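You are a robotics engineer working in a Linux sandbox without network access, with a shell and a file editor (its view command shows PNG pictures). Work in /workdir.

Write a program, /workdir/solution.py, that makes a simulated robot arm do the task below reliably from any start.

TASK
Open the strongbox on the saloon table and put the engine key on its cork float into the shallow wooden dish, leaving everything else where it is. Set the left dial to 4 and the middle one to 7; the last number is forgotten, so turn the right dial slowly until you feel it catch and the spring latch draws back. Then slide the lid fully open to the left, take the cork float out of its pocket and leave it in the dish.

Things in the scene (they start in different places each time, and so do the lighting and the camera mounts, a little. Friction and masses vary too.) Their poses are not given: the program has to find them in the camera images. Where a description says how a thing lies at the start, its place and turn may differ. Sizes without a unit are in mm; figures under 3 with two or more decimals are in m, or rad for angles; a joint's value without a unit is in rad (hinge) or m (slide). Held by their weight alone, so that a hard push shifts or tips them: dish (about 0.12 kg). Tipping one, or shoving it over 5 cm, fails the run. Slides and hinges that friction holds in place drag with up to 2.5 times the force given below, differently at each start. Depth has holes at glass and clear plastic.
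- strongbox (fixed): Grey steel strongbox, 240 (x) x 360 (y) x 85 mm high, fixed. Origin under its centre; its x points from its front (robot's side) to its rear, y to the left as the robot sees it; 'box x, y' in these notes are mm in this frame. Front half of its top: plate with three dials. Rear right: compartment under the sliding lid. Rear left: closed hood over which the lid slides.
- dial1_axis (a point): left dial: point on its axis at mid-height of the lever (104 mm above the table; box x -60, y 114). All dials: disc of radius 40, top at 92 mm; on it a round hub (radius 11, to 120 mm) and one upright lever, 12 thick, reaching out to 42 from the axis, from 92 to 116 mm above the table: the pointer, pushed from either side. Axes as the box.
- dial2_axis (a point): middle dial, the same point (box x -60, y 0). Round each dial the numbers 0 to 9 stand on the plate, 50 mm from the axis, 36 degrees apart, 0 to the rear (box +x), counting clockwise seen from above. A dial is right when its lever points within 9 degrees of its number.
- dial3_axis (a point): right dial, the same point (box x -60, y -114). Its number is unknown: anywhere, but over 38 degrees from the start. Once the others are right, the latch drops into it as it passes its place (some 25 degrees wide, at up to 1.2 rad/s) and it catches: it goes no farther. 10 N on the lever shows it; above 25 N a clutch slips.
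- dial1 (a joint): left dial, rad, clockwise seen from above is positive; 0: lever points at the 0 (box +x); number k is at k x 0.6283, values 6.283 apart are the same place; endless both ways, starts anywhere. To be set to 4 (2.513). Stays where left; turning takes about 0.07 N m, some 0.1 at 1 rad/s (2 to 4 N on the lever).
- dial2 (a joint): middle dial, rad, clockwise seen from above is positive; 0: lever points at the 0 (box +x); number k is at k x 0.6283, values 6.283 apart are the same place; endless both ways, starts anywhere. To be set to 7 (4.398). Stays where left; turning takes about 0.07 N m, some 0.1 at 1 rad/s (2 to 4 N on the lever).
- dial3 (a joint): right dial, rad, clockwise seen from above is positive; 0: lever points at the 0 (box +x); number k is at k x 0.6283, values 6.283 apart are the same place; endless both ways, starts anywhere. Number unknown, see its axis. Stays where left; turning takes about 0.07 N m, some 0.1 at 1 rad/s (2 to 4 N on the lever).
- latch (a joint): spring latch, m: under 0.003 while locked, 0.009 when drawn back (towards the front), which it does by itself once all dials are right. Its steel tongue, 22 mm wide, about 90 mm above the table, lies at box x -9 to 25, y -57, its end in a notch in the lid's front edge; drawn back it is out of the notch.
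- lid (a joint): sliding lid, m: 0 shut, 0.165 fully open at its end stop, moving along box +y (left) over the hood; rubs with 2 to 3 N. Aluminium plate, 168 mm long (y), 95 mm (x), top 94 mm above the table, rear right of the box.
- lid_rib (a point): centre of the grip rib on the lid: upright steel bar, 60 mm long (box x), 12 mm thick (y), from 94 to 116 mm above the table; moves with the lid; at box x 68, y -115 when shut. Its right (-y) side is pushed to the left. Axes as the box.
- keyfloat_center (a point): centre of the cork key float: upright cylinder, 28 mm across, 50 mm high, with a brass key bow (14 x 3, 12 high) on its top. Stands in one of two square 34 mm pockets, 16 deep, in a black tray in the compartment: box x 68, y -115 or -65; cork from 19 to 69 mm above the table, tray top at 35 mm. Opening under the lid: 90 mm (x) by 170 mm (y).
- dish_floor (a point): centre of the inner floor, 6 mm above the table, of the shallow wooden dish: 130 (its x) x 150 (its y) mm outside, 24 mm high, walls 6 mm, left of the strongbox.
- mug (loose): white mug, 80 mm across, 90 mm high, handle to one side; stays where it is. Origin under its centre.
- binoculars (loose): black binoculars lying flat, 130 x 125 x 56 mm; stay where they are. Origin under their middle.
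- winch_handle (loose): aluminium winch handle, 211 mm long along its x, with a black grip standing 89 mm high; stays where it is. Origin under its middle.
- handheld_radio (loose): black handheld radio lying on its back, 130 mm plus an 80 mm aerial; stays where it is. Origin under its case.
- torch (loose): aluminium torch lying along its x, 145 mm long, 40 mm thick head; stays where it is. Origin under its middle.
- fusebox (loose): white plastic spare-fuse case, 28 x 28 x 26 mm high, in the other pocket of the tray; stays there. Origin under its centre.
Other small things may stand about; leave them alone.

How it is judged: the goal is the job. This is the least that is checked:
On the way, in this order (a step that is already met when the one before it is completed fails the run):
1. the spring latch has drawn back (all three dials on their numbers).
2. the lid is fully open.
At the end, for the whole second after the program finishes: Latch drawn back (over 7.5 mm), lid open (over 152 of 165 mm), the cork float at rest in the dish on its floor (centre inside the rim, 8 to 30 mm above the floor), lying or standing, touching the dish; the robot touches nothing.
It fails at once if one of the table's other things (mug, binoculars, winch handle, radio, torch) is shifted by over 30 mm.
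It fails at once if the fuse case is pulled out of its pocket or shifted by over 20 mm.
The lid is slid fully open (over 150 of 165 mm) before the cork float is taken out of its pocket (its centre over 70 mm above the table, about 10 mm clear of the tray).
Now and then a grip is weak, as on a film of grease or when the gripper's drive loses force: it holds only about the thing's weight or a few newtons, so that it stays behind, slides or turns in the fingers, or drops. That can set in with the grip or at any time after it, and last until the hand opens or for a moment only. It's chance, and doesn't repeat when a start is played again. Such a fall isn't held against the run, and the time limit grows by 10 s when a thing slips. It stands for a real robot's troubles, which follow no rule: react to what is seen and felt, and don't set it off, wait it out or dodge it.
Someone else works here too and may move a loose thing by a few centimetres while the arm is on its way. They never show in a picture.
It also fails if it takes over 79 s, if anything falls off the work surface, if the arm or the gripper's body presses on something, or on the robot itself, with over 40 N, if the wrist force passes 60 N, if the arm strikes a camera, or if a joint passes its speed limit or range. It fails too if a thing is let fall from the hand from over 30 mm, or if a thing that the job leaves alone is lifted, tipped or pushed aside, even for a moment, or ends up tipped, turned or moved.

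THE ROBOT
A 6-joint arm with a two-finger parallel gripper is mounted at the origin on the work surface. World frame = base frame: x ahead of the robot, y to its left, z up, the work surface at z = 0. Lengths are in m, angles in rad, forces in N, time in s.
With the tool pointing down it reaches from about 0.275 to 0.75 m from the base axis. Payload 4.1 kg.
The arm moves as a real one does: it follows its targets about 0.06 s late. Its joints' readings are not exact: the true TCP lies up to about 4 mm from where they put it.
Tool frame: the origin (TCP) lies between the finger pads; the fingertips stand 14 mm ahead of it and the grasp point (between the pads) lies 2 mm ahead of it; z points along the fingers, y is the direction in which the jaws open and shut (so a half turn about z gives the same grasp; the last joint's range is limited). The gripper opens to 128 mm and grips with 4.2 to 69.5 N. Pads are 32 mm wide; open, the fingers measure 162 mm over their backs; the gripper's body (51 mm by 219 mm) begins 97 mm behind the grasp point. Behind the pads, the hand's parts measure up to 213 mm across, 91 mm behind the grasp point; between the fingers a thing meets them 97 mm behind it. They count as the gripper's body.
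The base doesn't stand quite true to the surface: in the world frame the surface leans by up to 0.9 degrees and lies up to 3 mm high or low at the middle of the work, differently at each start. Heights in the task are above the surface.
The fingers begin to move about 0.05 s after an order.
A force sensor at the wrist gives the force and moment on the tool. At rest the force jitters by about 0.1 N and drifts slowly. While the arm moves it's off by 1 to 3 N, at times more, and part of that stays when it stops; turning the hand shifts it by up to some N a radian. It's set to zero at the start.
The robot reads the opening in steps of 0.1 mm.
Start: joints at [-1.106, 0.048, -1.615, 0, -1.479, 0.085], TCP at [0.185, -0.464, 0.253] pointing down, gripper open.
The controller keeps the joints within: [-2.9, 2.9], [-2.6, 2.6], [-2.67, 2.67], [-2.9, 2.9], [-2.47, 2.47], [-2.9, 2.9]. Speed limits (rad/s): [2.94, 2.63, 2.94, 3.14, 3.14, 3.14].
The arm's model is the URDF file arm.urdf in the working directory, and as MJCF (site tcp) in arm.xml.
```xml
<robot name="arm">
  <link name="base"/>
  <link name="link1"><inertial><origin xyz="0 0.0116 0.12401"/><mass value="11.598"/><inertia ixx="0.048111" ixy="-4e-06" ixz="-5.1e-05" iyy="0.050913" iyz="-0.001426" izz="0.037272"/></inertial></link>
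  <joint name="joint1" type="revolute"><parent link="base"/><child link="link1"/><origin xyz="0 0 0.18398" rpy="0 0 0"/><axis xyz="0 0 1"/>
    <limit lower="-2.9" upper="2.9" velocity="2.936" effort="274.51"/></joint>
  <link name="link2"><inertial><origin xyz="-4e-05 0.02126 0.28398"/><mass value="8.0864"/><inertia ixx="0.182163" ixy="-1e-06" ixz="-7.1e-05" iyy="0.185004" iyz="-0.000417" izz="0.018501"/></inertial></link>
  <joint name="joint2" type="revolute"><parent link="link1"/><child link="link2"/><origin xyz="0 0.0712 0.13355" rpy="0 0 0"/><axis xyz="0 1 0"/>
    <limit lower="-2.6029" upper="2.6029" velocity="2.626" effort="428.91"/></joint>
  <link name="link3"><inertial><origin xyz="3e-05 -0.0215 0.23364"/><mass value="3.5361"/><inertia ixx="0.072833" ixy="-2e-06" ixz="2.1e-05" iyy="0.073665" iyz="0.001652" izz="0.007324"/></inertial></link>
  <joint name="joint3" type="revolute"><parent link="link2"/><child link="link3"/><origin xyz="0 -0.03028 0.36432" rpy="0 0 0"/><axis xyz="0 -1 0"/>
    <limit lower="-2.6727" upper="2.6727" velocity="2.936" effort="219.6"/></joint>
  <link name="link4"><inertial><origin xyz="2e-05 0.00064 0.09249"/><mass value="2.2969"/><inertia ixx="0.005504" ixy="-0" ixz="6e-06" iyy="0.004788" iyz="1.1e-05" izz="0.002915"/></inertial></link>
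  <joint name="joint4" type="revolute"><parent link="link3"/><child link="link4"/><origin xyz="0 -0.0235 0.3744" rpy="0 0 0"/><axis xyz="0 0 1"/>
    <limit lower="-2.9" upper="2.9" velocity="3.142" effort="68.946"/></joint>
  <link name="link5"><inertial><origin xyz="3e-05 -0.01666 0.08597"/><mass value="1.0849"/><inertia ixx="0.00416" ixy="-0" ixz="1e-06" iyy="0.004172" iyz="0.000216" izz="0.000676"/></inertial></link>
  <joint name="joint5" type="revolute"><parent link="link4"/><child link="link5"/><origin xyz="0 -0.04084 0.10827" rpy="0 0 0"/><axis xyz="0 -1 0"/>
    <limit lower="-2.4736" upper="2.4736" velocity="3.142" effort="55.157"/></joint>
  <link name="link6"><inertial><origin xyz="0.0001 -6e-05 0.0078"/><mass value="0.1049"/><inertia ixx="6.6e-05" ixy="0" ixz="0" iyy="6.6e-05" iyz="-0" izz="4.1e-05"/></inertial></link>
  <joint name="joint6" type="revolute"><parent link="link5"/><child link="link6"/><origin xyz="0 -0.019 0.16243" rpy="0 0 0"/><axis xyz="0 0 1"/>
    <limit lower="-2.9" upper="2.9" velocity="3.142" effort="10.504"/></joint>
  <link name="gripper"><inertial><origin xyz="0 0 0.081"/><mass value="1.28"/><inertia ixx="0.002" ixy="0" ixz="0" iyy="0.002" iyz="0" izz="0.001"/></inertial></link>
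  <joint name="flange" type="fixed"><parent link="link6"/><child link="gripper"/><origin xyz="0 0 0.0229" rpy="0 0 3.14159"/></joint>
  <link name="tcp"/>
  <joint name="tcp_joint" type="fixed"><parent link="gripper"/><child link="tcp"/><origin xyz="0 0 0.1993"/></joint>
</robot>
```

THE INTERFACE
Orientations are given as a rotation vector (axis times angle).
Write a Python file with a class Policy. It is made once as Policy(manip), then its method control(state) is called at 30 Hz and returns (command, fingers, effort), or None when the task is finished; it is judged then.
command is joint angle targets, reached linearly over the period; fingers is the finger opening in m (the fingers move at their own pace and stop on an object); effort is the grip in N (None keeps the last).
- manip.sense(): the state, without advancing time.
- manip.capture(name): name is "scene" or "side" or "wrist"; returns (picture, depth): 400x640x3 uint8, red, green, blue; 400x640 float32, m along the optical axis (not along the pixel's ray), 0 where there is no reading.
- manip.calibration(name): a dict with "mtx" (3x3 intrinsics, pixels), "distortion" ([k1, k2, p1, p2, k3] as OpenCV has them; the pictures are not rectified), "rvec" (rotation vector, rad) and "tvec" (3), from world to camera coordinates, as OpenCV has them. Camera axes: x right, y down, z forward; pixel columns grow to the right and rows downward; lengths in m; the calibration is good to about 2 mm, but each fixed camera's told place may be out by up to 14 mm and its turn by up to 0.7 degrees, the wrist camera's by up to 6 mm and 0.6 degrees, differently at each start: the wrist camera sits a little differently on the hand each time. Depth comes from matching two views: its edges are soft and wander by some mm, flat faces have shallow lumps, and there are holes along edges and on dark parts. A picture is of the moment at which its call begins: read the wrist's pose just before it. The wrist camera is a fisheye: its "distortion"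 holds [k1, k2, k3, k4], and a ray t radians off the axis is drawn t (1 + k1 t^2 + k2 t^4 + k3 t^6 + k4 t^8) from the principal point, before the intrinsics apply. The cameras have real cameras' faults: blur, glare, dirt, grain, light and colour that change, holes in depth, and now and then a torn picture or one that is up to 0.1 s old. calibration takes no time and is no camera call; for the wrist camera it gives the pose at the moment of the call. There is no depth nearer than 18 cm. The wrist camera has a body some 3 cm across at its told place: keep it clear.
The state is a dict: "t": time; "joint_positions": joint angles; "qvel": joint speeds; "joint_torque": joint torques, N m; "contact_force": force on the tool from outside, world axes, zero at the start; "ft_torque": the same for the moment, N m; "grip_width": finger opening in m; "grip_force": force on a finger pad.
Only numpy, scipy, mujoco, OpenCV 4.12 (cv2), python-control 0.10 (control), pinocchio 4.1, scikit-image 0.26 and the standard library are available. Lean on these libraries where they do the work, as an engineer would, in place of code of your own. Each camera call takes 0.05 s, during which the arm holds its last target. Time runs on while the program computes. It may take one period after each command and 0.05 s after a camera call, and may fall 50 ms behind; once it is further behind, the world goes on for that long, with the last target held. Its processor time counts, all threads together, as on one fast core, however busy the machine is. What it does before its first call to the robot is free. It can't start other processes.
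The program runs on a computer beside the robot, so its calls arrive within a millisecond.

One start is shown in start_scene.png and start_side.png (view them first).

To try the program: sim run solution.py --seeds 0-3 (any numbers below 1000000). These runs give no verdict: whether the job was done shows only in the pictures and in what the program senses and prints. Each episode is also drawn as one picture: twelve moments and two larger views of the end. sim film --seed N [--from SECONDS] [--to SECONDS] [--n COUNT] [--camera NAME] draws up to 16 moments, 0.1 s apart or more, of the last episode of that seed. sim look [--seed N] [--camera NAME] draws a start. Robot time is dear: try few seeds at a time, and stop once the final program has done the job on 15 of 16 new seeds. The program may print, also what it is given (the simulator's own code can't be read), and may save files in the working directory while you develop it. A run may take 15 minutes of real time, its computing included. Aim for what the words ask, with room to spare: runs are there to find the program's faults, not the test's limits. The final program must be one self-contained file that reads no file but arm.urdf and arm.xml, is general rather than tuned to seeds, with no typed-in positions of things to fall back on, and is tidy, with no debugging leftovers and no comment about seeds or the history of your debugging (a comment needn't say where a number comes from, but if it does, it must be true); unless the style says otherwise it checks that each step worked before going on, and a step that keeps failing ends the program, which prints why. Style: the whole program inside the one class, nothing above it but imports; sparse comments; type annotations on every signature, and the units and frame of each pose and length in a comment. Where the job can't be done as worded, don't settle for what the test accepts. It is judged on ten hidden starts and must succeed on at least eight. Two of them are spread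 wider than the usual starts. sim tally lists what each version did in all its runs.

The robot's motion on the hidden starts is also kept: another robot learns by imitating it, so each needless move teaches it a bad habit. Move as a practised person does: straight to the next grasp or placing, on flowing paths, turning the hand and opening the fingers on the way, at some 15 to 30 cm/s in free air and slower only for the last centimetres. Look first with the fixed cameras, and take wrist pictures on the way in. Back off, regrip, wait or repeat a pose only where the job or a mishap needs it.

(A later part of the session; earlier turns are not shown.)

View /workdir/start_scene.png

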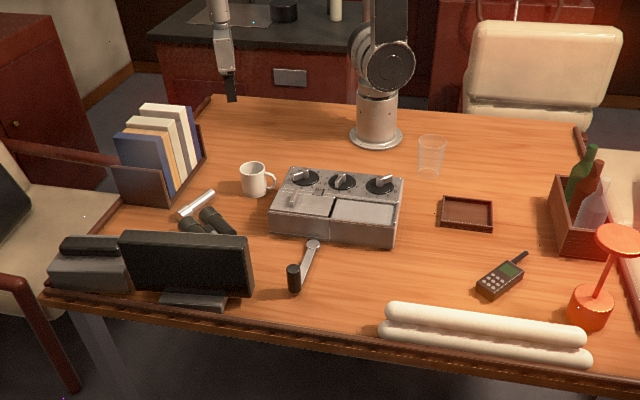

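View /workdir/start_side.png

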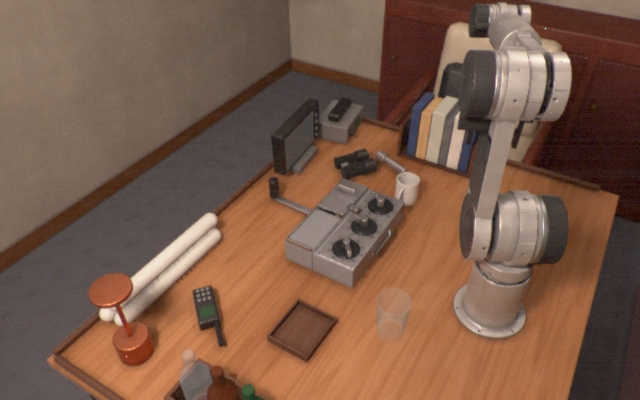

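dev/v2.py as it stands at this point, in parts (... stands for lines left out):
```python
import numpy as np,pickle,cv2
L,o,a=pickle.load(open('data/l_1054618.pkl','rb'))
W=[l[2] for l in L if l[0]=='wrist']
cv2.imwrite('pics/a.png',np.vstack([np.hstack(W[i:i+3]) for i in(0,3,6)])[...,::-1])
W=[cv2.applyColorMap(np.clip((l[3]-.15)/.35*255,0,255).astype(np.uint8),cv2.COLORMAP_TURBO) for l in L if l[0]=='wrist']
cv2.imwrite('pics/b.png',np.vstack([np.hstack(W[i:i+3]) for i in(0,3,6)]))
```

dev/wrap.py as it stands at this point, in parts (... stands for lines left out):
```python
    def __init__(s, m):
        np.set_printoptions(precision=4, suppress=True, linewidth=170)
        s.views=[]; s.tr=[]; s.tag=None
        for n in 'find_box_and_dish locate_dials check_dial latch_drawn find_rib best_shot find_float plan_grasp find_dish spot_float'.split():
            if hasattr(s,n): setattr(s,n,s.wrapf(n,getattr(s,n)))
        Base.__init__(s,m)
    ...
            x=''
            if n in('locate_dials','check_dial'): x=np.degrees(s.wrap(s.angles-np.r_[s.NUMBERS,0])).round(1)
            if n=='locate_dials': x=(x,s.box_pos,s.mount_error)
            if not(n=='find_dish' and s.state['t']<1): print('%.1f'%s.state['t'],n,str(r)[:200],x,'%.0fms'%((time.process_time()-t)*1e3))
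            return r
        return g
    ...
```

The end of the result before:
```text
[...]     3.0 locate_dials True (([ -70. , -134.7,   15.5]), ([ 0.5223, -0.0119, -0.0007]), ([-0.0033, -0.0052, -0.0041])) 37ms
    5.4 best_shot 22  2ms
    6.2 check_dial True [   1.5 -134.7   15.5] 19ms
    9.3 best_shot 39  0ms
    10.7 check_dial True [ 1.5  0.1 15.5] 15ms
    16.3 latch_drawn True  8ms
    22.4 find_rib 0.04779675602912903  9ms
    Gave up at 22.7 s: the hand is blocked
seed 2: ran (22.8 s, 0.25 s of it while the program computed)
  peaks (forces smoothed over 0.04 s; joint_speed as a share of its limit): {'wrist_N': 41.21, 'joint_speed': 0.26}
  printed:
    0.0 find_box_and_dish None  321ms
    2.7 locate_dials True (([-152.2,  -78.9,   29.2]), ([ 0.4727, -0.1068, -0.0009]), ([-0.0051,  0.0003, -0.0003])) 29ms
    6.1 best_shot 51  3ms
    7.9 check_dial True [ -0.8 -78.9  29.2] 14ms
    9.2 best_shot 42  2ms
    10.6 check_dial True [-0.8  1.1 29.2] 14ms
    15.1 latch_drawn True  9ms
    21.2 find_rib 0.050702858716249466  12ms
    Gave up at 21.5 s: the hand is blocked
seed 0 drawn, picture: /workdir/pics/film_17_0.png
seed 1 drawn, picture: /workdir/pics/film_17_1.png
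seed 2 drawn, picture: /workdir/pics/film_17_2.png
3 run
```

```bash
cd /workdir; python3 -c "import matplotlib" ; cat > dev/tr.py <<'E'
from u import *
import sys
rows=[]
for s in sys.argv[1:]:
    V,tr,*_=pickle.load(open(f'data/run{s}.pkl','rb'));T=np.array([t[1] for t in tr]);im=np.full((330,1800,3),255,np.uint8)
    k=1800/T[-1,0];sp=np.r_[0,np.linalg.norm(np.diff(T[:,5:8],axis=0),axis=1)/np.diff(T[:,0])]
    for y in range(0,31,5): cv2.line(im,(0,315-y*10),(1800,315-y*10),(220,220,220))
    for t in range(int(T[-1,0])+1): cv2.putText(im,str(t),(int(t*k),328),0,.4,(0,0,0))
    f=np.array(['feel' in t[0] for t in tr])
    for y,c in((np.linalg.norm(T[:,9:12],axis=1),(0,0,255)),(abs(T[:,12])*f*30,(255,0,0)),(sp*100,(0,160,0)),(T[:,13]*500,(0,180,220))):
        cv2.polylines(im,[np.c_[T[:,0]*k,315-y*10].astype(np.int32)],0,c)
    rows.append(im)
cv2.imwrite('pics/b.png',np.vstack(rows))
E
python3 dev/tr.py 0 1 2; cat > dev/v5.py <<'E'
from u import *
r=[]
for s in range(3):
    V=pickle.load(open(f'data/run{s}.pkl','rb'))[0]
    r.append(np.hstack([V[-1]['colour'][...,::-1],col(V[-1]['points'][...,2],0,.125),col(V[-2]['points'][...,2],.075,.125)]))
cv2.imwrite('pics/a.png',np.vstack(r))
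E
python3 dev/v5.py
```

View /workdir/pics/a.png

View /workdir/pics/b.png

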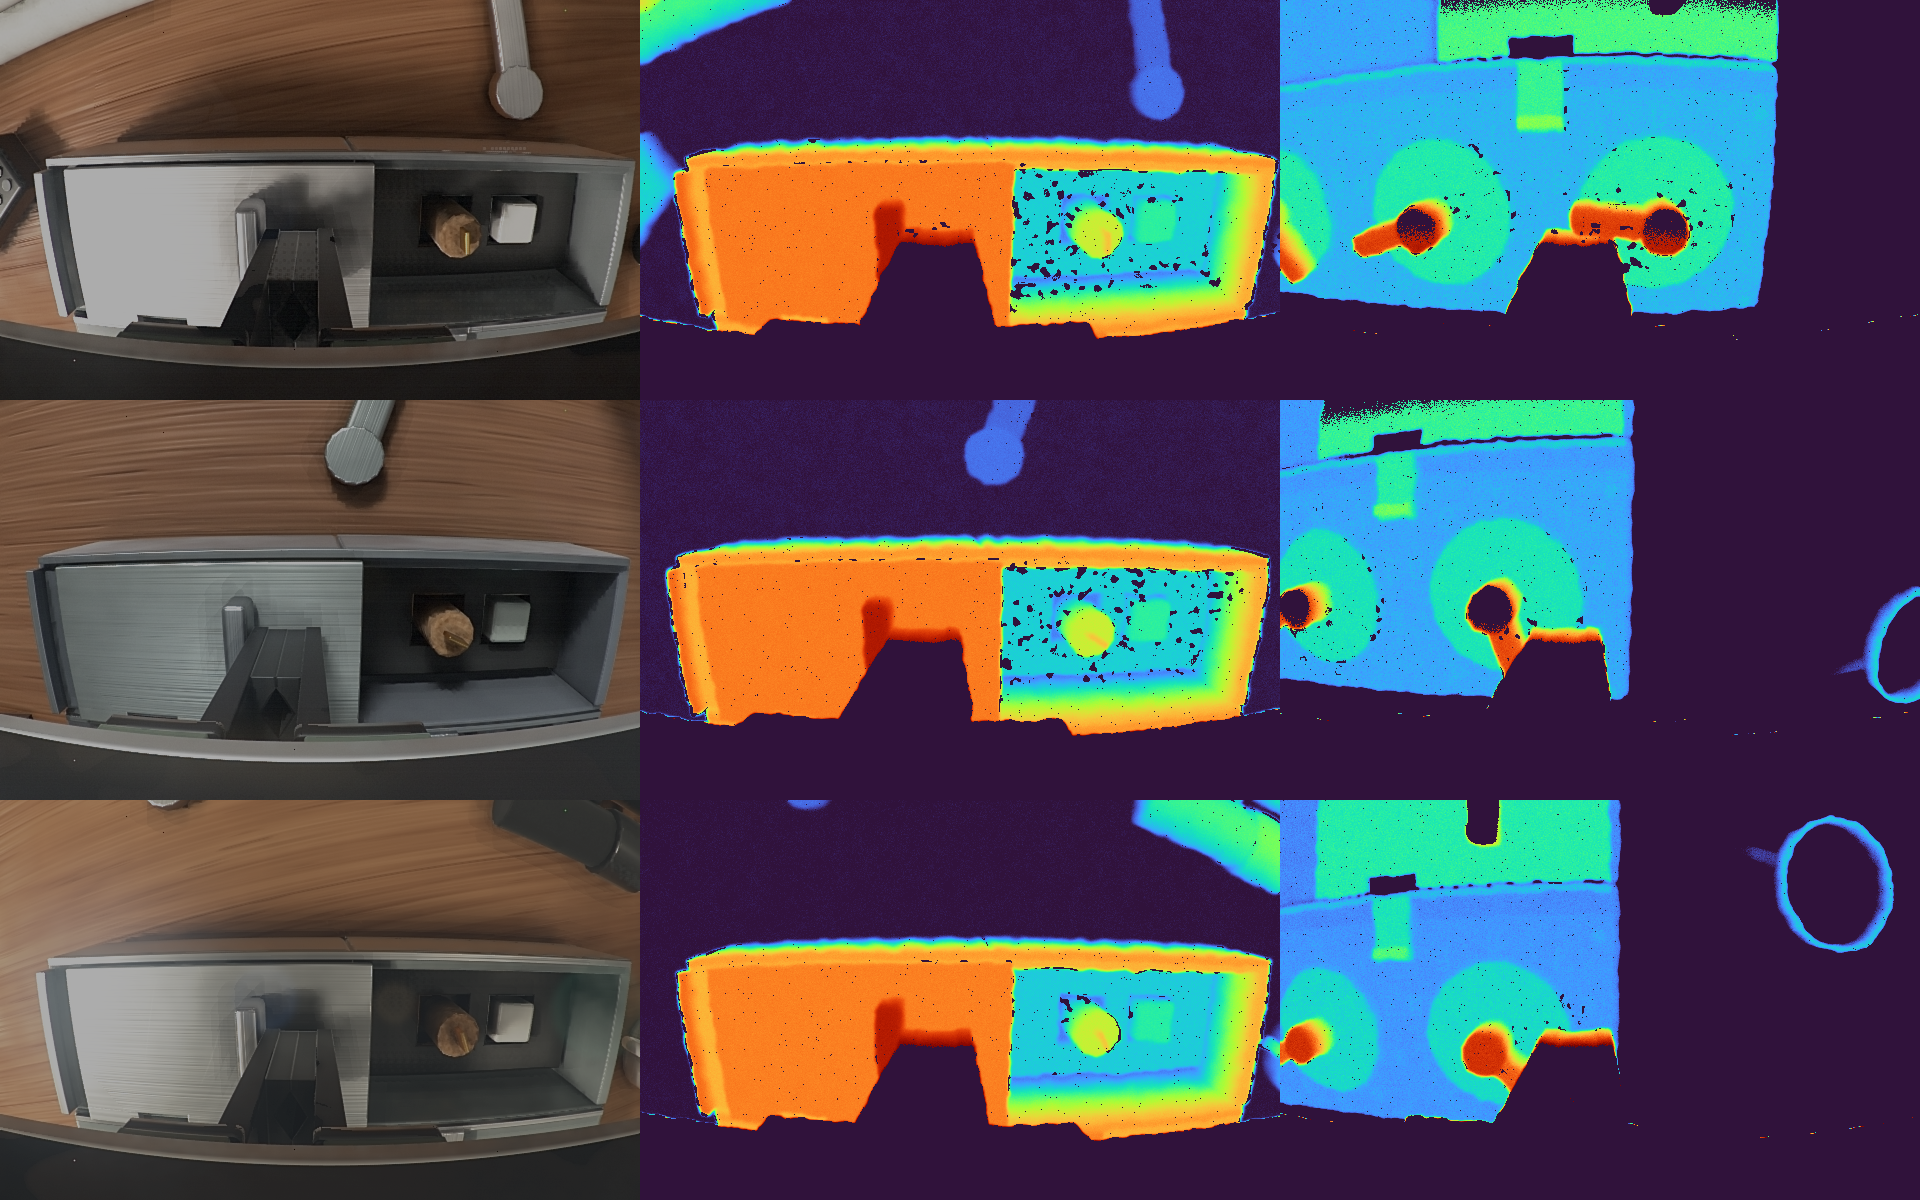

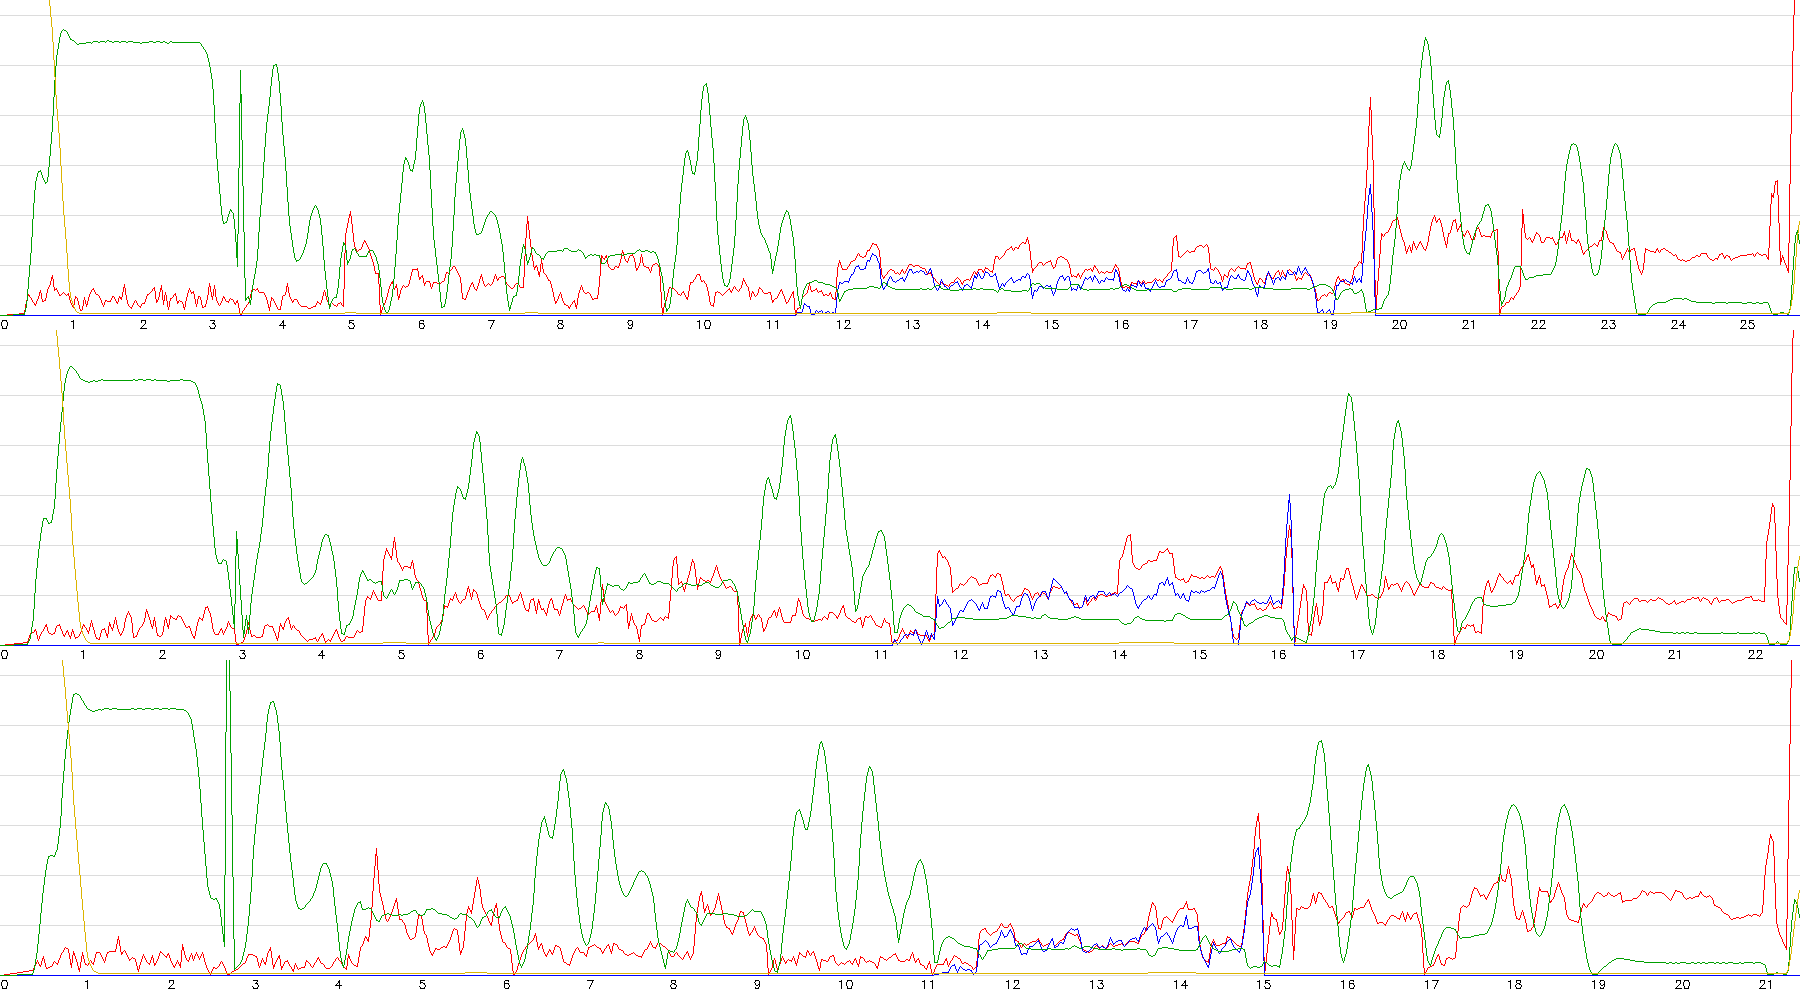

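```bash
cd /workdir; cat > dev/ed.py <<'E'
import re
src=open('/workdir/solution.py').read()
def sub(a,b):
    global src
    assert src.count(a)==1,(src.count(a),a); src=src.replace(a,b)
def method(name,new):
    global src
    m=re.search(r'    def %s\(.*?\n(?=\n    (def |@|# ----))'%name,src,re.S); assert m,name
    src=src[:m.start()]+new.lstrip('\n')+src[m.end():]
def save(): open('/workdir/solution.py','w').write(src)
E
cat > dev/e1.py <<'E'
from ed import *
sub('''    RIB_HALF, LID_TRAVEL = 0.006, 0.165
''','''    RIB_HALF, LID_TRAVEL, LID_Z = 0.006, 0.165, 0.094
    LID_EDGE = -0.174  # y of the shut lid's right edge
    FLOAT_RADIUS, FLOAT_HALF = 0.014, 0.025
    DISH_FLOOR_Z = 0.006
    DISH_INSIDE = np.array([0.059, 0.069])  # half sizes along the dish's own axes
''')
sub("0.102, 0.144, 0.175","0.102, 0.144, 0.185, 0.26");sub("PUSH_Z, HOP_Z, CARRY_Z =","PUSH_Z, HOP_Z, CARRY_Z, SEARCH_Z =")
sub("0.28, 0.09, 0.06, 0.026, 0.012","0.28, 0.08, 0.06, 0.026, 0.014")
sub("    CATCH_TORQUE =","    DIAL_SLACK = 0.095  # rad\n    CATCH_TORQUE =")
sub('''        self.dish = np.zeros(2)  # centre; m, box frame
''','''        self.dish = np.zeros(3)  # (x, y, yaw); m, rad, box frame
        self.push_heading = np.zeros(4)  # unit direction of the last push, box frame
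''')
sub('''        yield from self.open_lid()
        yield from self.move_float()
''','''        view = yield from self.open_lid()
        yield from self.move_float(view)
''')
method('unlock','''
    def unlock(self) -> Generator:
        for _ in range(self.TRIES):
            yield from self.survey()
            plan = yield from self.set_known_dials()
            if plan is not None and (yield from self.feel_for_catch(plan)):
                return
        raise RuntimeError("the dials could not be set so that the latch draws back")
''')
method('survey','''
    def survey(self) -> Generator:
        for _ in range(self.TRIES):
            yield from self.follow(self.path([*self.lift_off(self.HOP_Z), self.SURVEY]))
            yield from self.settle()
            if self.locate_dials() or self.locate_dials():
                return
        raise RuntimeError("the wrist camera cannot make out the dials")
''')
method('set_known_dials','''
    def set_known_dials(self) -> Generator[None, None, SimpleNamespace | None]:
        """Sets the left and middle dials and lands beside the right lever; returns its plan."""
        unchecked = None
        for _ in range(3 + self.TRIES):
            dial = self.next_dial()
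            plan = self.plan_turn(dial)
            if not (yield from self.land(plan.poses[0], unchecked)):
                return None
            if self.next_dial() != dial:
                unchecked = None
            elif dial == 2:
                return plan
            else:
                yield from self.push(self.timed(plan.poses, self.TURN))
                self.angles[dial], unchecked = self.NUMBERS[dial], dial
        return None

    def next_dial(self) -> int:
        wrong = np.abs(self.wrap(self.NUMBERS - self.angles[:2])) > self.DIAL_SLACK
        return int(np.argmax([*wrong, True]))
''')
method('land','''
    def land(self, pose: np.ndarray, unchecked: int | None = None) -> Generator[None, None, bool]:
        """Hops to a pose, reading dial `unchecked` on the way; False if the fingers bump."""
        poses = self.hop(pose)
        if unchecked is not None:
            shot = self.best_shot(poses, unchecked)
            if shot is None:
                # m, box frame: in front of the dial and to its right
                lookout = np.r_[self.AXES[unchecked] + [-0.015, -0.055], self.HOP_Z, 0.0]
                poses = self.hop(pose, [lookout])
                shot = int(np.linalg.norm(poses - lookout, axis=1).argmin())
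            yield from self.follow(poses[:shot + 1])
            self.read_dial(unchecked)
            poses = poses[shot + 1:]
        if (yield from self.follow(poses, self.bumped)):
            return False
        self.tare()
        return True
''')
method('feel_for_catch','''
    def feel_for_catch(self, plan: SimpleNamespace) -> Generator[None, None, bool]:
        """Turns the right dial until it resists; True once the latch is seen drawn back."""
        poses, limit = iter(self.timed(plan.poses, self.FEEL)), self.CATCH_TORQUE

        def resists() -> bool:
            return (plan.way * self.dial_torque(2) > limit
                    or np.linalg.norm(self.force()) * self.LEVER_REACH / 2 > limit)

        for _ in range(self.TRIES):
            caught = yield from self.push(poses, resists)
            if self.latch_drawn() or self.latch_drawn():
                return True
            rest = list(poses)
            if not caught or len(rest) < 10:
                break
            poses = iter(self.timed(np.vstack([self.pose_of(self.joints), rest]), self.FEEL))
            limit += 0.06
        return False
''')
method('open_lid','''
    def open_lid(self) -> Generator[None, None, SimpleNamespace]:
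        """Pushes the rib to the end stop; returns the picture that shows the lid open."""
        touch = np.r_[self.RIB - [0, self.RIB_HALF + self.TIP_HALF[1]], self.PUSH_Z, 0.0]
        left, travel = np.array([0.0, 1.0, 0.0, 0.0]), 0.0

        def stopped() -> bool:
            near_end = self.here()[1] - touch[1] > self.LID_TRAVEL - 0.006
            return -self.force()[1] > self.STOP_FORCE * (1.0 if near_end else 1.6)

        for _ in range(self.TRIES):
            if (yield from self.land(touch + (travel - 0.007) * left)):
                poses = self.path([touch + (self.LID_TRAVEL + 0.004) * left], cruise=0.16,
                                  leave=(0.009, 0.04), arrive=(0.007, self.TOUCH))
                yield from self.push(poses, stopped)
            for _ in range(self.TRIES):
                view = self.look("wrist")
                travel = self.lid_travel(view) or travel
                if travel > self.LID_TRAVEL - 0.007:
                    return view
        raise RuntimeError("the lid does not open fully")
''')
method('move_float','''
    def move_float(self, view: SimpleNamespace) -> Generator:
        cork = self.spot_float(view) or self.spot_float(self.look("wrist"))
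        for attempt in range(self.TRIES + 2):
            cork = cork or (yield from self.search_float())
            if self.in_dish(cork):
                return
            if attempt > self.TRIES:
                break
            grasp = self.plan_grasp(cork)
            cork = None
            if (yield from self.pick(grasp)) and (yield from self.place(grasp)):
                seen = self.spot_float(self.look("wrist")) or self.spot_float(self.look("wrist"))
                if seen and self.in_dish(seen):
                    return
        raise RuntimeError("the float could not be brought into the dish")

    def pick(self, grasp: SimpleNamespace) -> Generator[None, None, bool]:
        poses = self.hop(grasp.pose, speed=0.05)
        clear = int(np.argmax(poses[:, 2] > self.LEVER_Z + 0.01))
        yield from self.follow(poses[:clear])
        self.opening = grasp.opening
        self.push_heading = np.zeros(4)
        self.tare()
        if (yield from self.follow(poses[clear:], self.bumped)):
            return False
        self.tare()
        yield from self.move_fingers(0.0)
        if self.state["grip_width"] > self.FLOAT_RADIUS:
            return True
        yield from self.move_fingers(grasp.opening)
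        return False

    def place(self, grasp: SimpleNamespace) -> Generator[None, None, bool]:
        """Carries the float to the dish, sets it down and rises; False if it is lost."""
        floor = self.DISH_FLOOR_Z + grasp.hang  # fingertip height at touchdown; m
        goal = np.r_[self.dish[:2], floor - 0.002, grasp.pose[3]]
        poses = self.path([*self.lift_off(self.CARRY_Z), self.above(goal, self.CARRY_Z), goal],
                          leave=(0.012, self.NEAR), arrive=(0.004, self.TOUCH))
        shot = np.flatnonzero(poses[:, 2] > self.CARRY_Z - 0.025)[-1]

        def lost() -> bool:
            return self.state["grip_width"] < 0.002

        def down() -> bool:
            expected = self.here()[2] < floor + 0.004
            return lost() or self.bumped() or (expected and self.force()[2] > 3.0)

        for i, pose in enumerate(poses[:shot]):
            yield from self.follow([pose])
            if lost():
                yield from self.brake(poses[i:])
                return False
        self.update_dish(self.look("wrist"))
        poses = poses[shot:]
        share = np.sin(np.pi / 2 * np.minimum(np.linspace(0, 1.7, len(poses)), 1)) ** 2
        poses[:, :2] += np.outer(share, self.dish[:2] - goal[:2])
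        yield from self.follow(poses, down, give=0.0)
        if lost():
            return False
        yield from self.move_fingers(max(self.state["grip_width"] + 0.016, 0.046))
        yield from self.follow(self.path(self.lift_off(max(self.here()[2] + 0.04, 0.105))))
        yield from self.settle()
        return True

    def search_float(self) -> Generator[None, None, SimpleNamespace]:
        """Looks down where the hand is, then round the box, until the float is seen at rest."""
        round_box = [[-0.15, 0.25], [0.12, 0.25], [0.12, -0.2], [-0.15, -0.2]]  # m, box frame
        for spot in [self.here()[:2] - [0.05, 0.0], *round_box, *round_box]:
            world = self.box_rot @ np.r_[spot, self.SEARCH_Z] + self.box_pos  # m, world frame
            world[:2] *= np.clip(np.hypot(*world[:2]), 0.32, 0.68) / np.hypot(*world[:2])
            pose = np.r_[(world - self.box_pos) @ self.box_rot, 0.0]
            yield from self.follow(self.path([*self.lift_off(self.CARRY_Z), pose]))
            yield from self.settle()
            before, misses = None, 0
            for _ in range(30):
                cork = self.spot_float(self.look("wrist"))
                if cork and before and np.linalg.norm(cork.centre - before.centre) < 0.002:
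                    return cork
                before, misses = cork, misses + (cork is None)
                if misses > 1:
                    break
                yield from self.settle(8 if cork else 1)
        raise RuntimeError("the float is nowhere to be seen")
''')
sub('''    def best_shot(''','''    def plan_grasp(self, cork: SimpleNamespace) -> SimpleNamespace:
        """A pose and opening clear of the surroundings, and how far the float then hangs (m)."""
        centre, axis = cork.centre, cork.axis
        rise = self.FLOAT_HALF * abs(axis[2]) + self.FLOAT_RADIUS * np.hypot(*axis[:2])
        around = self.patch(cork.view, centre, (0.13, 0.13))[::5] - centre
        along = around @ axis
        off_axis = np.linalg.norm(around - np.outer(along, axis), axis=1)
        around = around[(off_axis > self.FLOAT_RADIUS + 0.006) | (np.abs(along) > 0.041)]
        tall = around[around[:, 2] > 0.07]
        around = around[np.hypot(*around[:, :2].T) < 0.075]

        # Each option: yaw (rad), opening (m), penalty. Heights count from the float's centre.
        if abs(axis[2]) > 0.8:
            lowest, highest = 0.006, 0.016
            options = [(yaw, opening, abs(yaw) + 50 * (0.046 - opening))
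                       for yaw in np.arange(-4, 5) * np.pi / 8 for opening in (0.046, 0.036)]
        else:
            lowest, highest = -0.009, 0.0
            heading = np.arctan2(axis[1], axis[0])
            options = [(heading + skew, opening, 3 * abs(skew) + 30 * (0.056 - opening))
                       for skew in (0.0, -0.3, 0.3) for opening in (0.056, 0.044, 0.036)]
            options.append((heading + np.pi / 2, 0.084, 3.0))
        best_cost, best = np.inf, None
        for yaw, opening, penalty in sorted(options, key=lambda option: option[2]):
            yaw = self.wrap(yaw, np.pi)
            turn = Rotation.from_euler("z", yaw).as_matrix()[:2, :2]
            for slide in (0.0, -0.007, 0.007):
                if penalty + 200 * abs(slide) >= best_cost:
                    continue
                x, y = np.abs(around[:, :2] @ turn - [slide, 0]).T
                under_tips = around[(x < 0.018) & (np.abs(y - opening / 2 - 0.009) < 0.011), 2]
                x, y = np.abs(tall[:, :2] @ turn - [slide, 0]).T
                under_body = tall[(x < 0.032) & (y < 0.115), 2] - 0.1
                tops = np.sort(np.r_[np.full(4, -1.0), under_tips, under_body])
                z = max(lowest, tops[-4] + 0.003)
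                cost = penalty + 200 * (abs(slide) + z - lowest)
                if z <= highest and cost < best_cost:
                    pose = np.r_[centre + [*(slide * turn[:, 0]), z], yaw]
                    best_cost, best = cost, SimpleNamespace(pose=pose, opening=opening, hang=z + rise)
        if best is None:
            raise RuntimeError("the float lies where the fingers cannot get round it")
        return best

    def best_shot(''')
sub('''        hidden = hidden.reshape(len(poses), -1).any(axis=1)
''','''        too_near = poses[:, 2] < self.LEVER_Z
        hidden = hidden.reshape(len(poses), -1).any(axis=1) | too_near
''')
method('hop','''
    def hop(self, goal: np.ndarray, via: Sequence[np.ndarray] = (),
            speed: float = NEAR) -> np.ndarray:
        """Path over the tops of the levers and down to a pose, arriving at `speed` (m/s)."""
        z = max(self.HOP_Z, goal[2] + self.HOP_Z - self.PUSH_Z)
        descent = self.above(goal, max(z, self.pose_of(self.joints)[2] - 0.05))
        return self.path([*self.lift_off(z), *via, descent, goal], arrive=(0.018, speed))

    def lift_off(self, z: float) -> list[np.ndarray]:
        """The stop, if one is needed, that raises the hand to z (m), easing off what it pushed."""
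        here = self.pose_of(self.joints)
        return [self.above(here, z) - 0.005 * self.push_heading] if here[2] < z - 0.005 else []
''')
method('path','''
    def path(self, stops: Sequence[np.ndarray], cruise: float = FAST,
             leave: tuple[float, float] = (0.0, FAST),
             arrive: tuple[float, float] = (0.0, FAST)) -> np.ndarray:
        """One pose a period from the present target past the stops, with rounded corners.

        `leave` and `arrive` are the length (m) and speed (m/s) of a slow stretch at either end.
        """
        corners = np.vstack([self.pose_of(self.joints), *stops])
        legs = np.diff(corners, axis=0)
        cuts = legs * np.minimum(0.5, 0.08 / (np.linalg.norm(legs[:, :3], axis=1) + 1e-9))[:, None]
        u = np.linspace(0, 1, 200)[:, None]
        bends = [corner - (1 - u) ** 2 * before + u**2 * after
                 for corner, before, after in zip(corners[1:], cuts, cuts[1:])]
        curve = np.vstack([corners[0], *bends, corners[-1]])
        marks = np.r_[0, np.cumsum(np.linalg.norm(np.diff(curve, axis=0) * self.METRIC, axis=1))]
        gone = np.linspace(0, marks[-1], 300)
        poses = np.column_stack([np.interp(gone, marks, column) for column in curve.T])
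        limits = np.minimum(leave[1] + 6 * np.maximum(gone - leave[0], 0),
                            arrive[1] + 6 * np.maximum(gone[::-1] - arrive[0], 0))
        return self.timed(poses, np.minimum(limits, cruise))
''')
sub("* [1, 1, 1, 0.16]  # yaw counts as 0.16 m a radian","* self.METRIC")
sub("    ACCEL = 0.8\n","    ACCEL = 0.8\n    METRIC = np.array([1.0, 1.0, 1.0, 0.16])  # along a path, a radian of yaw counts as 0.16 m\n")
method('follow','''
    def follow(self, poses: Iterable[np.ndarray], until: Callable[[], bool] | None = None,
               give: float = 0.0015) -> Generator[None, None, bool]:
        """Runs through the poses; if `until` cuts that short, gives way (m) and returns True."""
        for pose in poses:
            self.aim(pose)
            yield
            force = self.force()
            cut_short = until is not None and until()
            if cut_short or np.linalg.norm(force) > self.SNAG_FORCE:
                self.aim(self.here() + np.r_[give * force / max(np.linalg.norm(force), 5.0), 0.0])
                yield from self.settle()
                if cut_short:
                    return True
                raise RuntimeError("the hand is blocked")
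        return False

    def push(self, poses: Iterable[np.ndarray],
             until: Callable[[], bool] | None = None) -> Generator[None, None, bool]:
        for pose in poses:
            step = (pose - self.pose_of(self.joints)) * [1, 1, 0, 0]
            if np.linalg.norm(step) > 1e-4:
                self.push_heading = step / np.linalg.norm(step)
            if (yield from self.follow([pose], until)):
                return True
        return False

    def brake(self, poses: np.ndarray) -> Generator:
        """Comes smoothly to rest along the remainder of a path."""
        index = np.cumsum(np.linspace(0.9, 0.1, 7))
        columns = [np.interp(index, np.arange(len(poses)), column) for column in poses.T]
        yield from self.follow(np.column_stack(columns))
''')
method('unload','''
    def move_fingers(self, opening: float) -> Generator:
        """Orders an opening (m) and waits until the fingers stand still."""
        self.opening = opening
        yield from self.settle()
        for _ in range(30):
            width = self.state["grip_width"]
            yield
            if abs(self.state["grip_width"] - width) < 0.0003:
                return
''')
method('settle','''
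    def settle(self, periods: int = 3) -> Generator:
        for _ in range(periods):
            yield
''')
sub("Generator, Sequence","Generator, Iterable, Sequence")
sub("dishes.append(dish[:2] - box[:2])","dishes.append(dish - box)")
sub("# (x, y, yaw), and (x, y) from the box; m, rad, world axes","# (x, y, yaw), the dish's less the box's; m, rad, world frame")
sub("self.dish = dishes[-1] @ self.box_rot[:2, :2]","self.dish = dishes[-1] @ self.box_rot")
sub("def check_dial(self, dial: int) -> bool:","def read_dial(self, dial: int) -> None:")
sub('''                break
        return abs(self.wrap(self.angles[dial] - self.NUMBERS[dial])) <= 0.095
''','''                return
''')
method('latch_drawn','''
    def latch_drawn(self) -> bool:
        view = self.look("wrist")
        heights = self.patch(view, self.LATCH_SPOT, (0.002, 0.008))[:, 2]
        beside = self.patch(view, self.LATCH_SPOT + [0.0, 0.025], (0.002, 0.008))
        # The tongue may be too near to give depth, so what counts is that it hides the plate.
        return bool(np.sum(heights < 0.089) < 0.2 * len(beside))
''')
method('find_rib','''
    def lid_travel(self, view: SimpleNamespace) -> float | None:
        """How far the lid is open (m), from the place of its right edge."""
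        points = self.patch(view, np.array([self.RIB[0] + 0.01, -0.06]), (0.025, 0.105))
        top = points[np.abs(points[:, 2] - self.LID_Z) < 0.0035]
        return float(np.percentile(top[:, 1], 2) - self.LID_EDGE) if len(top) > 500 else None

    def update_dish(self, view: SimpleNamespace) -> None:
        points = self.flatten(view.points, self.dish[:2], self.FINE_BANDS)
        dish = self.find_dish(points[::2, ::2], self.dish[:2], (0.36, 0.36), 0.004)
        if dish is not None:
            self.dish = dish

    def in_dish(self, cork: SimpleNamespace) -> bool:
        if np.linalg.norm(cork.centre[:2] - self.dish[:2]) > 0.15:
            return False
        self.update_dish(cork.view)
        offset = cork.centre - [*self.dish[:2], self.DISH_FLOOR_Z]
        local = Rotation.from_euler("z", -self.dish[2]).apply(offset)  # m, from the dish's floor
        highest = self.FLOAT_HALF + 0.005 if abs(cork.axis[2]) > 0.95 else self.FLOAT_RADIUS + 0.006
        return bool(np.all(np.abs(local[:2]) < self.DISH_INSIDE - 0.008) and local[2] < highest)

    def spot_float(self, view: SimpleNamespace) -> SimpleNamespace | None:
        """Centre (m) and axis of the raised, cork-coloured blob that best fits the float."""
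        level = self.fit_table(view.points[::6, ::6].reshape(-1, 3), self.FINE_BANDS)
        heights = view.points @ np.float32([-level[0], -level[1], 1]) - level[2]
        red, green, blue = cv2.split(cv2.blur(np.float32(view.colour), (3, 3)))
        warm = (red > 1.18 * blue + 3) & (red > green) & (green > blue)
        mask = cv2.morphologyEx(np.uint8(warm & (heights > 0.025) & (heights < 0.16)),
                                cv2.MORPH_CLOSE, np.ones((3, 3)))
        mask = cv2.morphologyEx(mask, cv2.MORPH_OPEN, np.ones((6, 6)), anchor=(-1, -1))
        _, labels, stats, _ = cv2.connectedComponentsWithStats(mask)
        fits = []
        for label in np.flatnonzero((stats[:, 4] > 200) & (stats[:, 4] < 12000)):
            points = view.points[(labels == label) & (heights > 0.025)]
            points = points[::1 + len(points) // 200].astype(float)
            middle = np.median(points, axis=0)
            _, spread, axes = np.linalg.svd(points - middle, full_matrices=False)
            spread /= np.sqrt(len(points))
            if not (0.005 < spread[0] < 0.021 and spread[1] > 0.003):
                continue
            upright = np.r_[middle[:2], np.percentile(points[:, 2], 75) - self.FLOAT_HALF]
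            fits.append(self.fit_float(points, upright, np.array([0.0, 0.0, 1.0])))
            fits.append(self.fit_float(points, middle - [0, 0, 0.012], axes[0]))
        if not fits:
            return None
        misfit, centre, axis = min(fits, key=lambda fit: fit[0])
        return SimpleNamespace(centre=centre, axis=axis, view=view) if misfit < 0.0014 else None

    def fit_float(self, points: np.ndarray, centre: np.ndarray,
                  axis: np.ndarray) -> tuple[float, np.ndarray, np.ndarray]:
        """Misfit (m), centre (m) and axis of the float's cylinder, fitted from a first guess."""
        def gaps(x: np.ndarray) -> np.ndarray:
            unit = x[3:] / np.linalg.norm(x[3:])
            along = (points - x[:3]) @ unit
            off_axis = np.linalg.norm(points - x[:3] - np.outer(along, unit), axis=1)
            surface = np.maximum(off_axis - self.FLOAT_RADIUS, np.abs(along) - self.FLOAT_HALF)
            return np.r_[surface, 0.5 * (x[:3] - centre), 0.005 * (x[3:] - axis)]

        fit = optimize.least_squares(gaps, np.r_[centre, axis], loss="cauchy", f_scale=0.001,
                                     x_scale=[0.02] * 3 + [1.0] * 3, max_nfev=15, ftol=1e-3)
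        misfit = np.minimum(np.abs(fit.fun[:-6]), 0.004).mean()
        return misfit, fit.x[:3], fit.x[3:] / np.linalg.norm(fit.x[3:])
''')
sub("np.ones((6, 6)), anchor=(-1, -1))","np.ones((7, 7)))")
method('flatten','''
    def flatten(self, points: np.ndarray, centre: np.ndarray, bands: Sequence[float]) -> np.ndarray:
        """A picture's points, with z counted from the table as it shows round `centre` (m)."""
        sample = points[::4, ::4].reshape(-1, 3)
        sample = sample[np.all(np.abs(sample[:, :2] - centre) < [0.4, 0.65], axis=1)]
        a, b, c = self.fit_table(sample, bands)
        return cv2.transform(points, np.array([[1, 0, 0, 0], [0, 1, 0, 0], [-a, -b, 1, -c]]))
''')
sub("self.flatten(self.look(camera).points, np.array([0.5, 0.1]))","self.flatten(self.look(camera).points, self.WORK_MIDDLE, self.COARSE_BANDS)")
sub("reshape(-1, 3), (0.008, 0.004, 0.002, 0.002))","reshape(-1, 3), self.FINE_BANDS)")
sub("    DIAL_SLACK","""    # Fitting the table's plane; m.
    WORK_MIDDLE = np.array([0.5, 0.1])  # of the area searched, world frame
    COARSE_BANDS, FINE_BANDS = (0.025, 0.015, 0.008, 0.005, 0.005), (0.008, 0.004, 0.002, 0.002)

    DIAL_SLACK""")
save()
E
python3 dev/e1.py; sed -i "s/check_dial/read_dial/g; s/find_rib best_shot/lid_travel in_dish/; s/str(r)\[:200\]/str(r).split('view=')[0][:200]/" dev/wrap.py; sh dev/run.sh 3-6; python3 dev/tr.py 3 4 5 6
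```

View /workdir/pics/b.png

```text
seed 3: ran (33.72 s, 0.26 s of it while the program computed)
  peaks (forces smoothed over 0.04 s; joint_speed as a share of its limit): {'wrist_N': 15.48, 'joint_speed': 0.3}; upsets: ['dish was moved 25 mm at 3.5 s']
  printed:
    0.0 find_box_and_dish None  256ms
    2.9 locate_dials True (([149.3, 140.2,  48.6]), ([ 0.4963, -0.0125, -0.0026]), ([-0.0009, -0.0004, -0.0024])) 27ms
    7.5 read_dial None [ -0.5 140.2  48.6] 12ms
    10.9 read_dial None [-0.5 -2.3 48.6] 11ms
    20.1 latch_drawn True  9ms
    23.8 lid_travel 0.16654765605926514  1ms
    23.8 spot_float namespace(centre=([ 0.0678, -0.0652,  0.0455]), axis=([-0.0164,  0.0188,  0.9997]),   10ms
    23.8 in_dish False  0ms
    23.8 plan_grasp namespace(pose=([ 0.0678, -0.0652,  0.0515,  0.    ]), opening=0.046, hang=np.float64(0.03134238624003972))  4ms
    28.1 find_dish [-0.1006  0.3762  0.    ]  24ms
    30.5 spot_float namespace(centre=([-0.0724,  0.4031,  0.0993]), axis=([ 0.0812, -0.0754,  0.9938]),   28ms
    30.5 find_dish [-0.1006  0.3722  0.    ]  24ms
    30.5 in_dish False  24ms
    31.7 spot_float namespace(centre=([-0.1006,  0.376 ,  0.0284]), axis=([-0.051 , -0.0508,  0.9974]),   24ms
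    32.0 spot_float namespace(centre=([-0.0996,  0.3779,  0.0302]), axis=([ 0.0079,  0.1645, -0.9863]),   24ms
    32.3 spot_float namespace(centre=([-0.1   ,  0.3776,  0.0303]), axis=([-0.0314, -0.0606,  0.9977]),   28ms
    32.3 find_dish [-0.1006  0.3722  0.    ]  27ms
    32.3 in_dish True  27ms
    Done at 32.3 s: the float is in the dish.
seed 4: ran (29.63 s, 0.22 s of it while the program computed)
  peaks (forces smoothed over 0.04 s; joint_speed as a share of its limit): {'wrist_N': 44.58, 'joint_speed': 0.46}
  printed:
    0.0 find_box_and_dish None  264ms
    3.0 locate_dials True (([-61.2,  39.9,  65.9]), ([0.5182, 0.0164, 0.0031]), ([-0.0002, -0.0008,  0.0039])) 26ms
    5.6 read_dial None [ 0.  39.9 65.9] 11ms
    8.2 read_dial None [ 0.   0.4 65.9] 10ms
    13.7 latch_drawn True  8ms
    17.4 lid_travel 0.1659100502729416  4ms
    17.4 spot_float namespace(centre=([ 0.0682, -0.0659,  0.0456]), axis=([-0.0184,  0.001 ,  0.9998]),   16ms
    17.4 in_dish False  0ms
    17.4 plan_grasp namespace(pose=([ 0.0682, -0.0659,  0.0516,  0.    ]), opening=0.046, hang=np.float64(0.03125345136270609))  4ms
    21.8 find_dish [ 0.0047  0.4398 -0.375 ]  22ms
    24.2 spot_float namespace(centre=([0.067 , 0.6862, 0.0238]), axis=([ 0.0945,  0.0085, -0.9955]),   28ms
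    24.2 in_dish False  0ms
    25.4 spot_float namespace(centre=([-0.0163,  0.7026,  0.0768]), axis=([-0.1266,  0.042 , -0.9911]),   20ms
    25.7 spot_float namespace(centre=([-0.0163,  0.7036,  0.0761]), axis=([ 0.1316, -0.0503,  0.99  ]),   20ms
    25.7 in_dish False  0ms
    25.7 plan_grasp namespace(pose=([-0.0163,  0.7036,  0.0821,  0.    ]), opening=0.046, hang=np.float64(0.03272305791181952))  0ms
    Gave up at 28.3 s: the hand is blocked
seed 5: ran (29.77 s, 0.22 s of it while the program computed)
  peaks (forces smoothed over 0.04 s; joint_speed as a share of its limit): {'wrist_N': 14.73, 'joint_speed': 0.33}
  printed:
    0.0 find_box_and_dish None  263ms
    3.0 locate_dials True (([-114.4, -173.2,   37.3]), ([ 0.501 , -0.0089, -0.0011]), ([ 0.0034,  0.0016, -0.0001])) 23ms
    6.5 read_dial None [  -3.  -173.2   37.3] 10ms
    10.7 read_dial None [-3.   1.7 37.3] 13ms
    17.7 latch_drawn True  9ms
    21.4 lid_travel 0.16815738379955292  4ms
    21.4 spot_float namespace(centre=([ 0.0677, -0.064 ,  0.0441]), axis=([0.0048, 0.0156, 0.9999]),   20ms
    21.4 in_dish False  0ms
    21.4 plan_grasp namespace(pose=([ 0.0677, -0.064 ,  0.0501,  0.    ]), opening=0.046, hang=np.float64(0.031224963393748084))  0ms
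    26.0 find_dish [-0.1835  0.4062  0.375 ]  21ms
    28.4 spot_float namespace(centre=([-0.1811,  0.4065,  0.0322]), axis=([-0.0006,  0.0335,  0.9994]),   16ms
    28.4 find_dish [-0.1835  0.4102  0.25  ]  24ms
    28.4 in_dish True  24ms
    Done at 28.4 s: the float is in the dish.
seed 6: ran (25.57 s, 0.29 s of it while the program computed)
  peaks (forces smoothed over 0.04 s; joint_speed as a share of its limit): {'wrist_N': 10.81, 'joint_speed': 0.32}
  printed:
    0.0 find_box_and_dish None  261ms
    3.2 locate_dials True (([-99. , -87.6,  68.6]), ([0.5772, 0.039 , 0.0037]), ([-0.0013,  0.0012, -0.006 ])) 26ms
    7.1 read_dial None [ -0.  -87.6  68.6] 13ms
    9.2 read_dial None [-0.   0.8 68.6] 13ms
    13.5 latch_drawn True  8ms
    17.1 lid_travel 0.16642063856124878  4ms
    17.1 spot_float namespace(centre=([ 0.0687, -0.115 ,  0.0449]), axis=([-0.0158, -0.0036,  0.9999]),   16ms
    17.1 in_dish False  0ms
    17.1 plan_grasp namespace(pose=([ 0.0687, -0.115 ,  0.0509,  0.    ]), opening=0.046, hang=np.float64(0.031223402142629558))  4ms
    21.7 find_dish [-0.2055  0.3239  0.125 ]  20ms
    24.1 spot_float namespace(centre=([-0.2056,  0.3242,  0.03  ]), axis=([-0.0079, -0.0012,  1.    ]),   20ms
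    24.1 find_dish [-0.2055  0.3239  0.125 ]  20ms
    24.1 in_dish True  24ms
    Done at 24.1 s: the float is in the dish.
seed 3 drawn, picture: /workdir/pics/film_21_3.png
seed 4 drawn, picture: /workdir/pics/film_21_4.png
seed 5 drawn, picture: /workdir/pics/film_21_5.png
seed 6 drawn, picture: /workdir/pics/film_21_6.png
4 run
```

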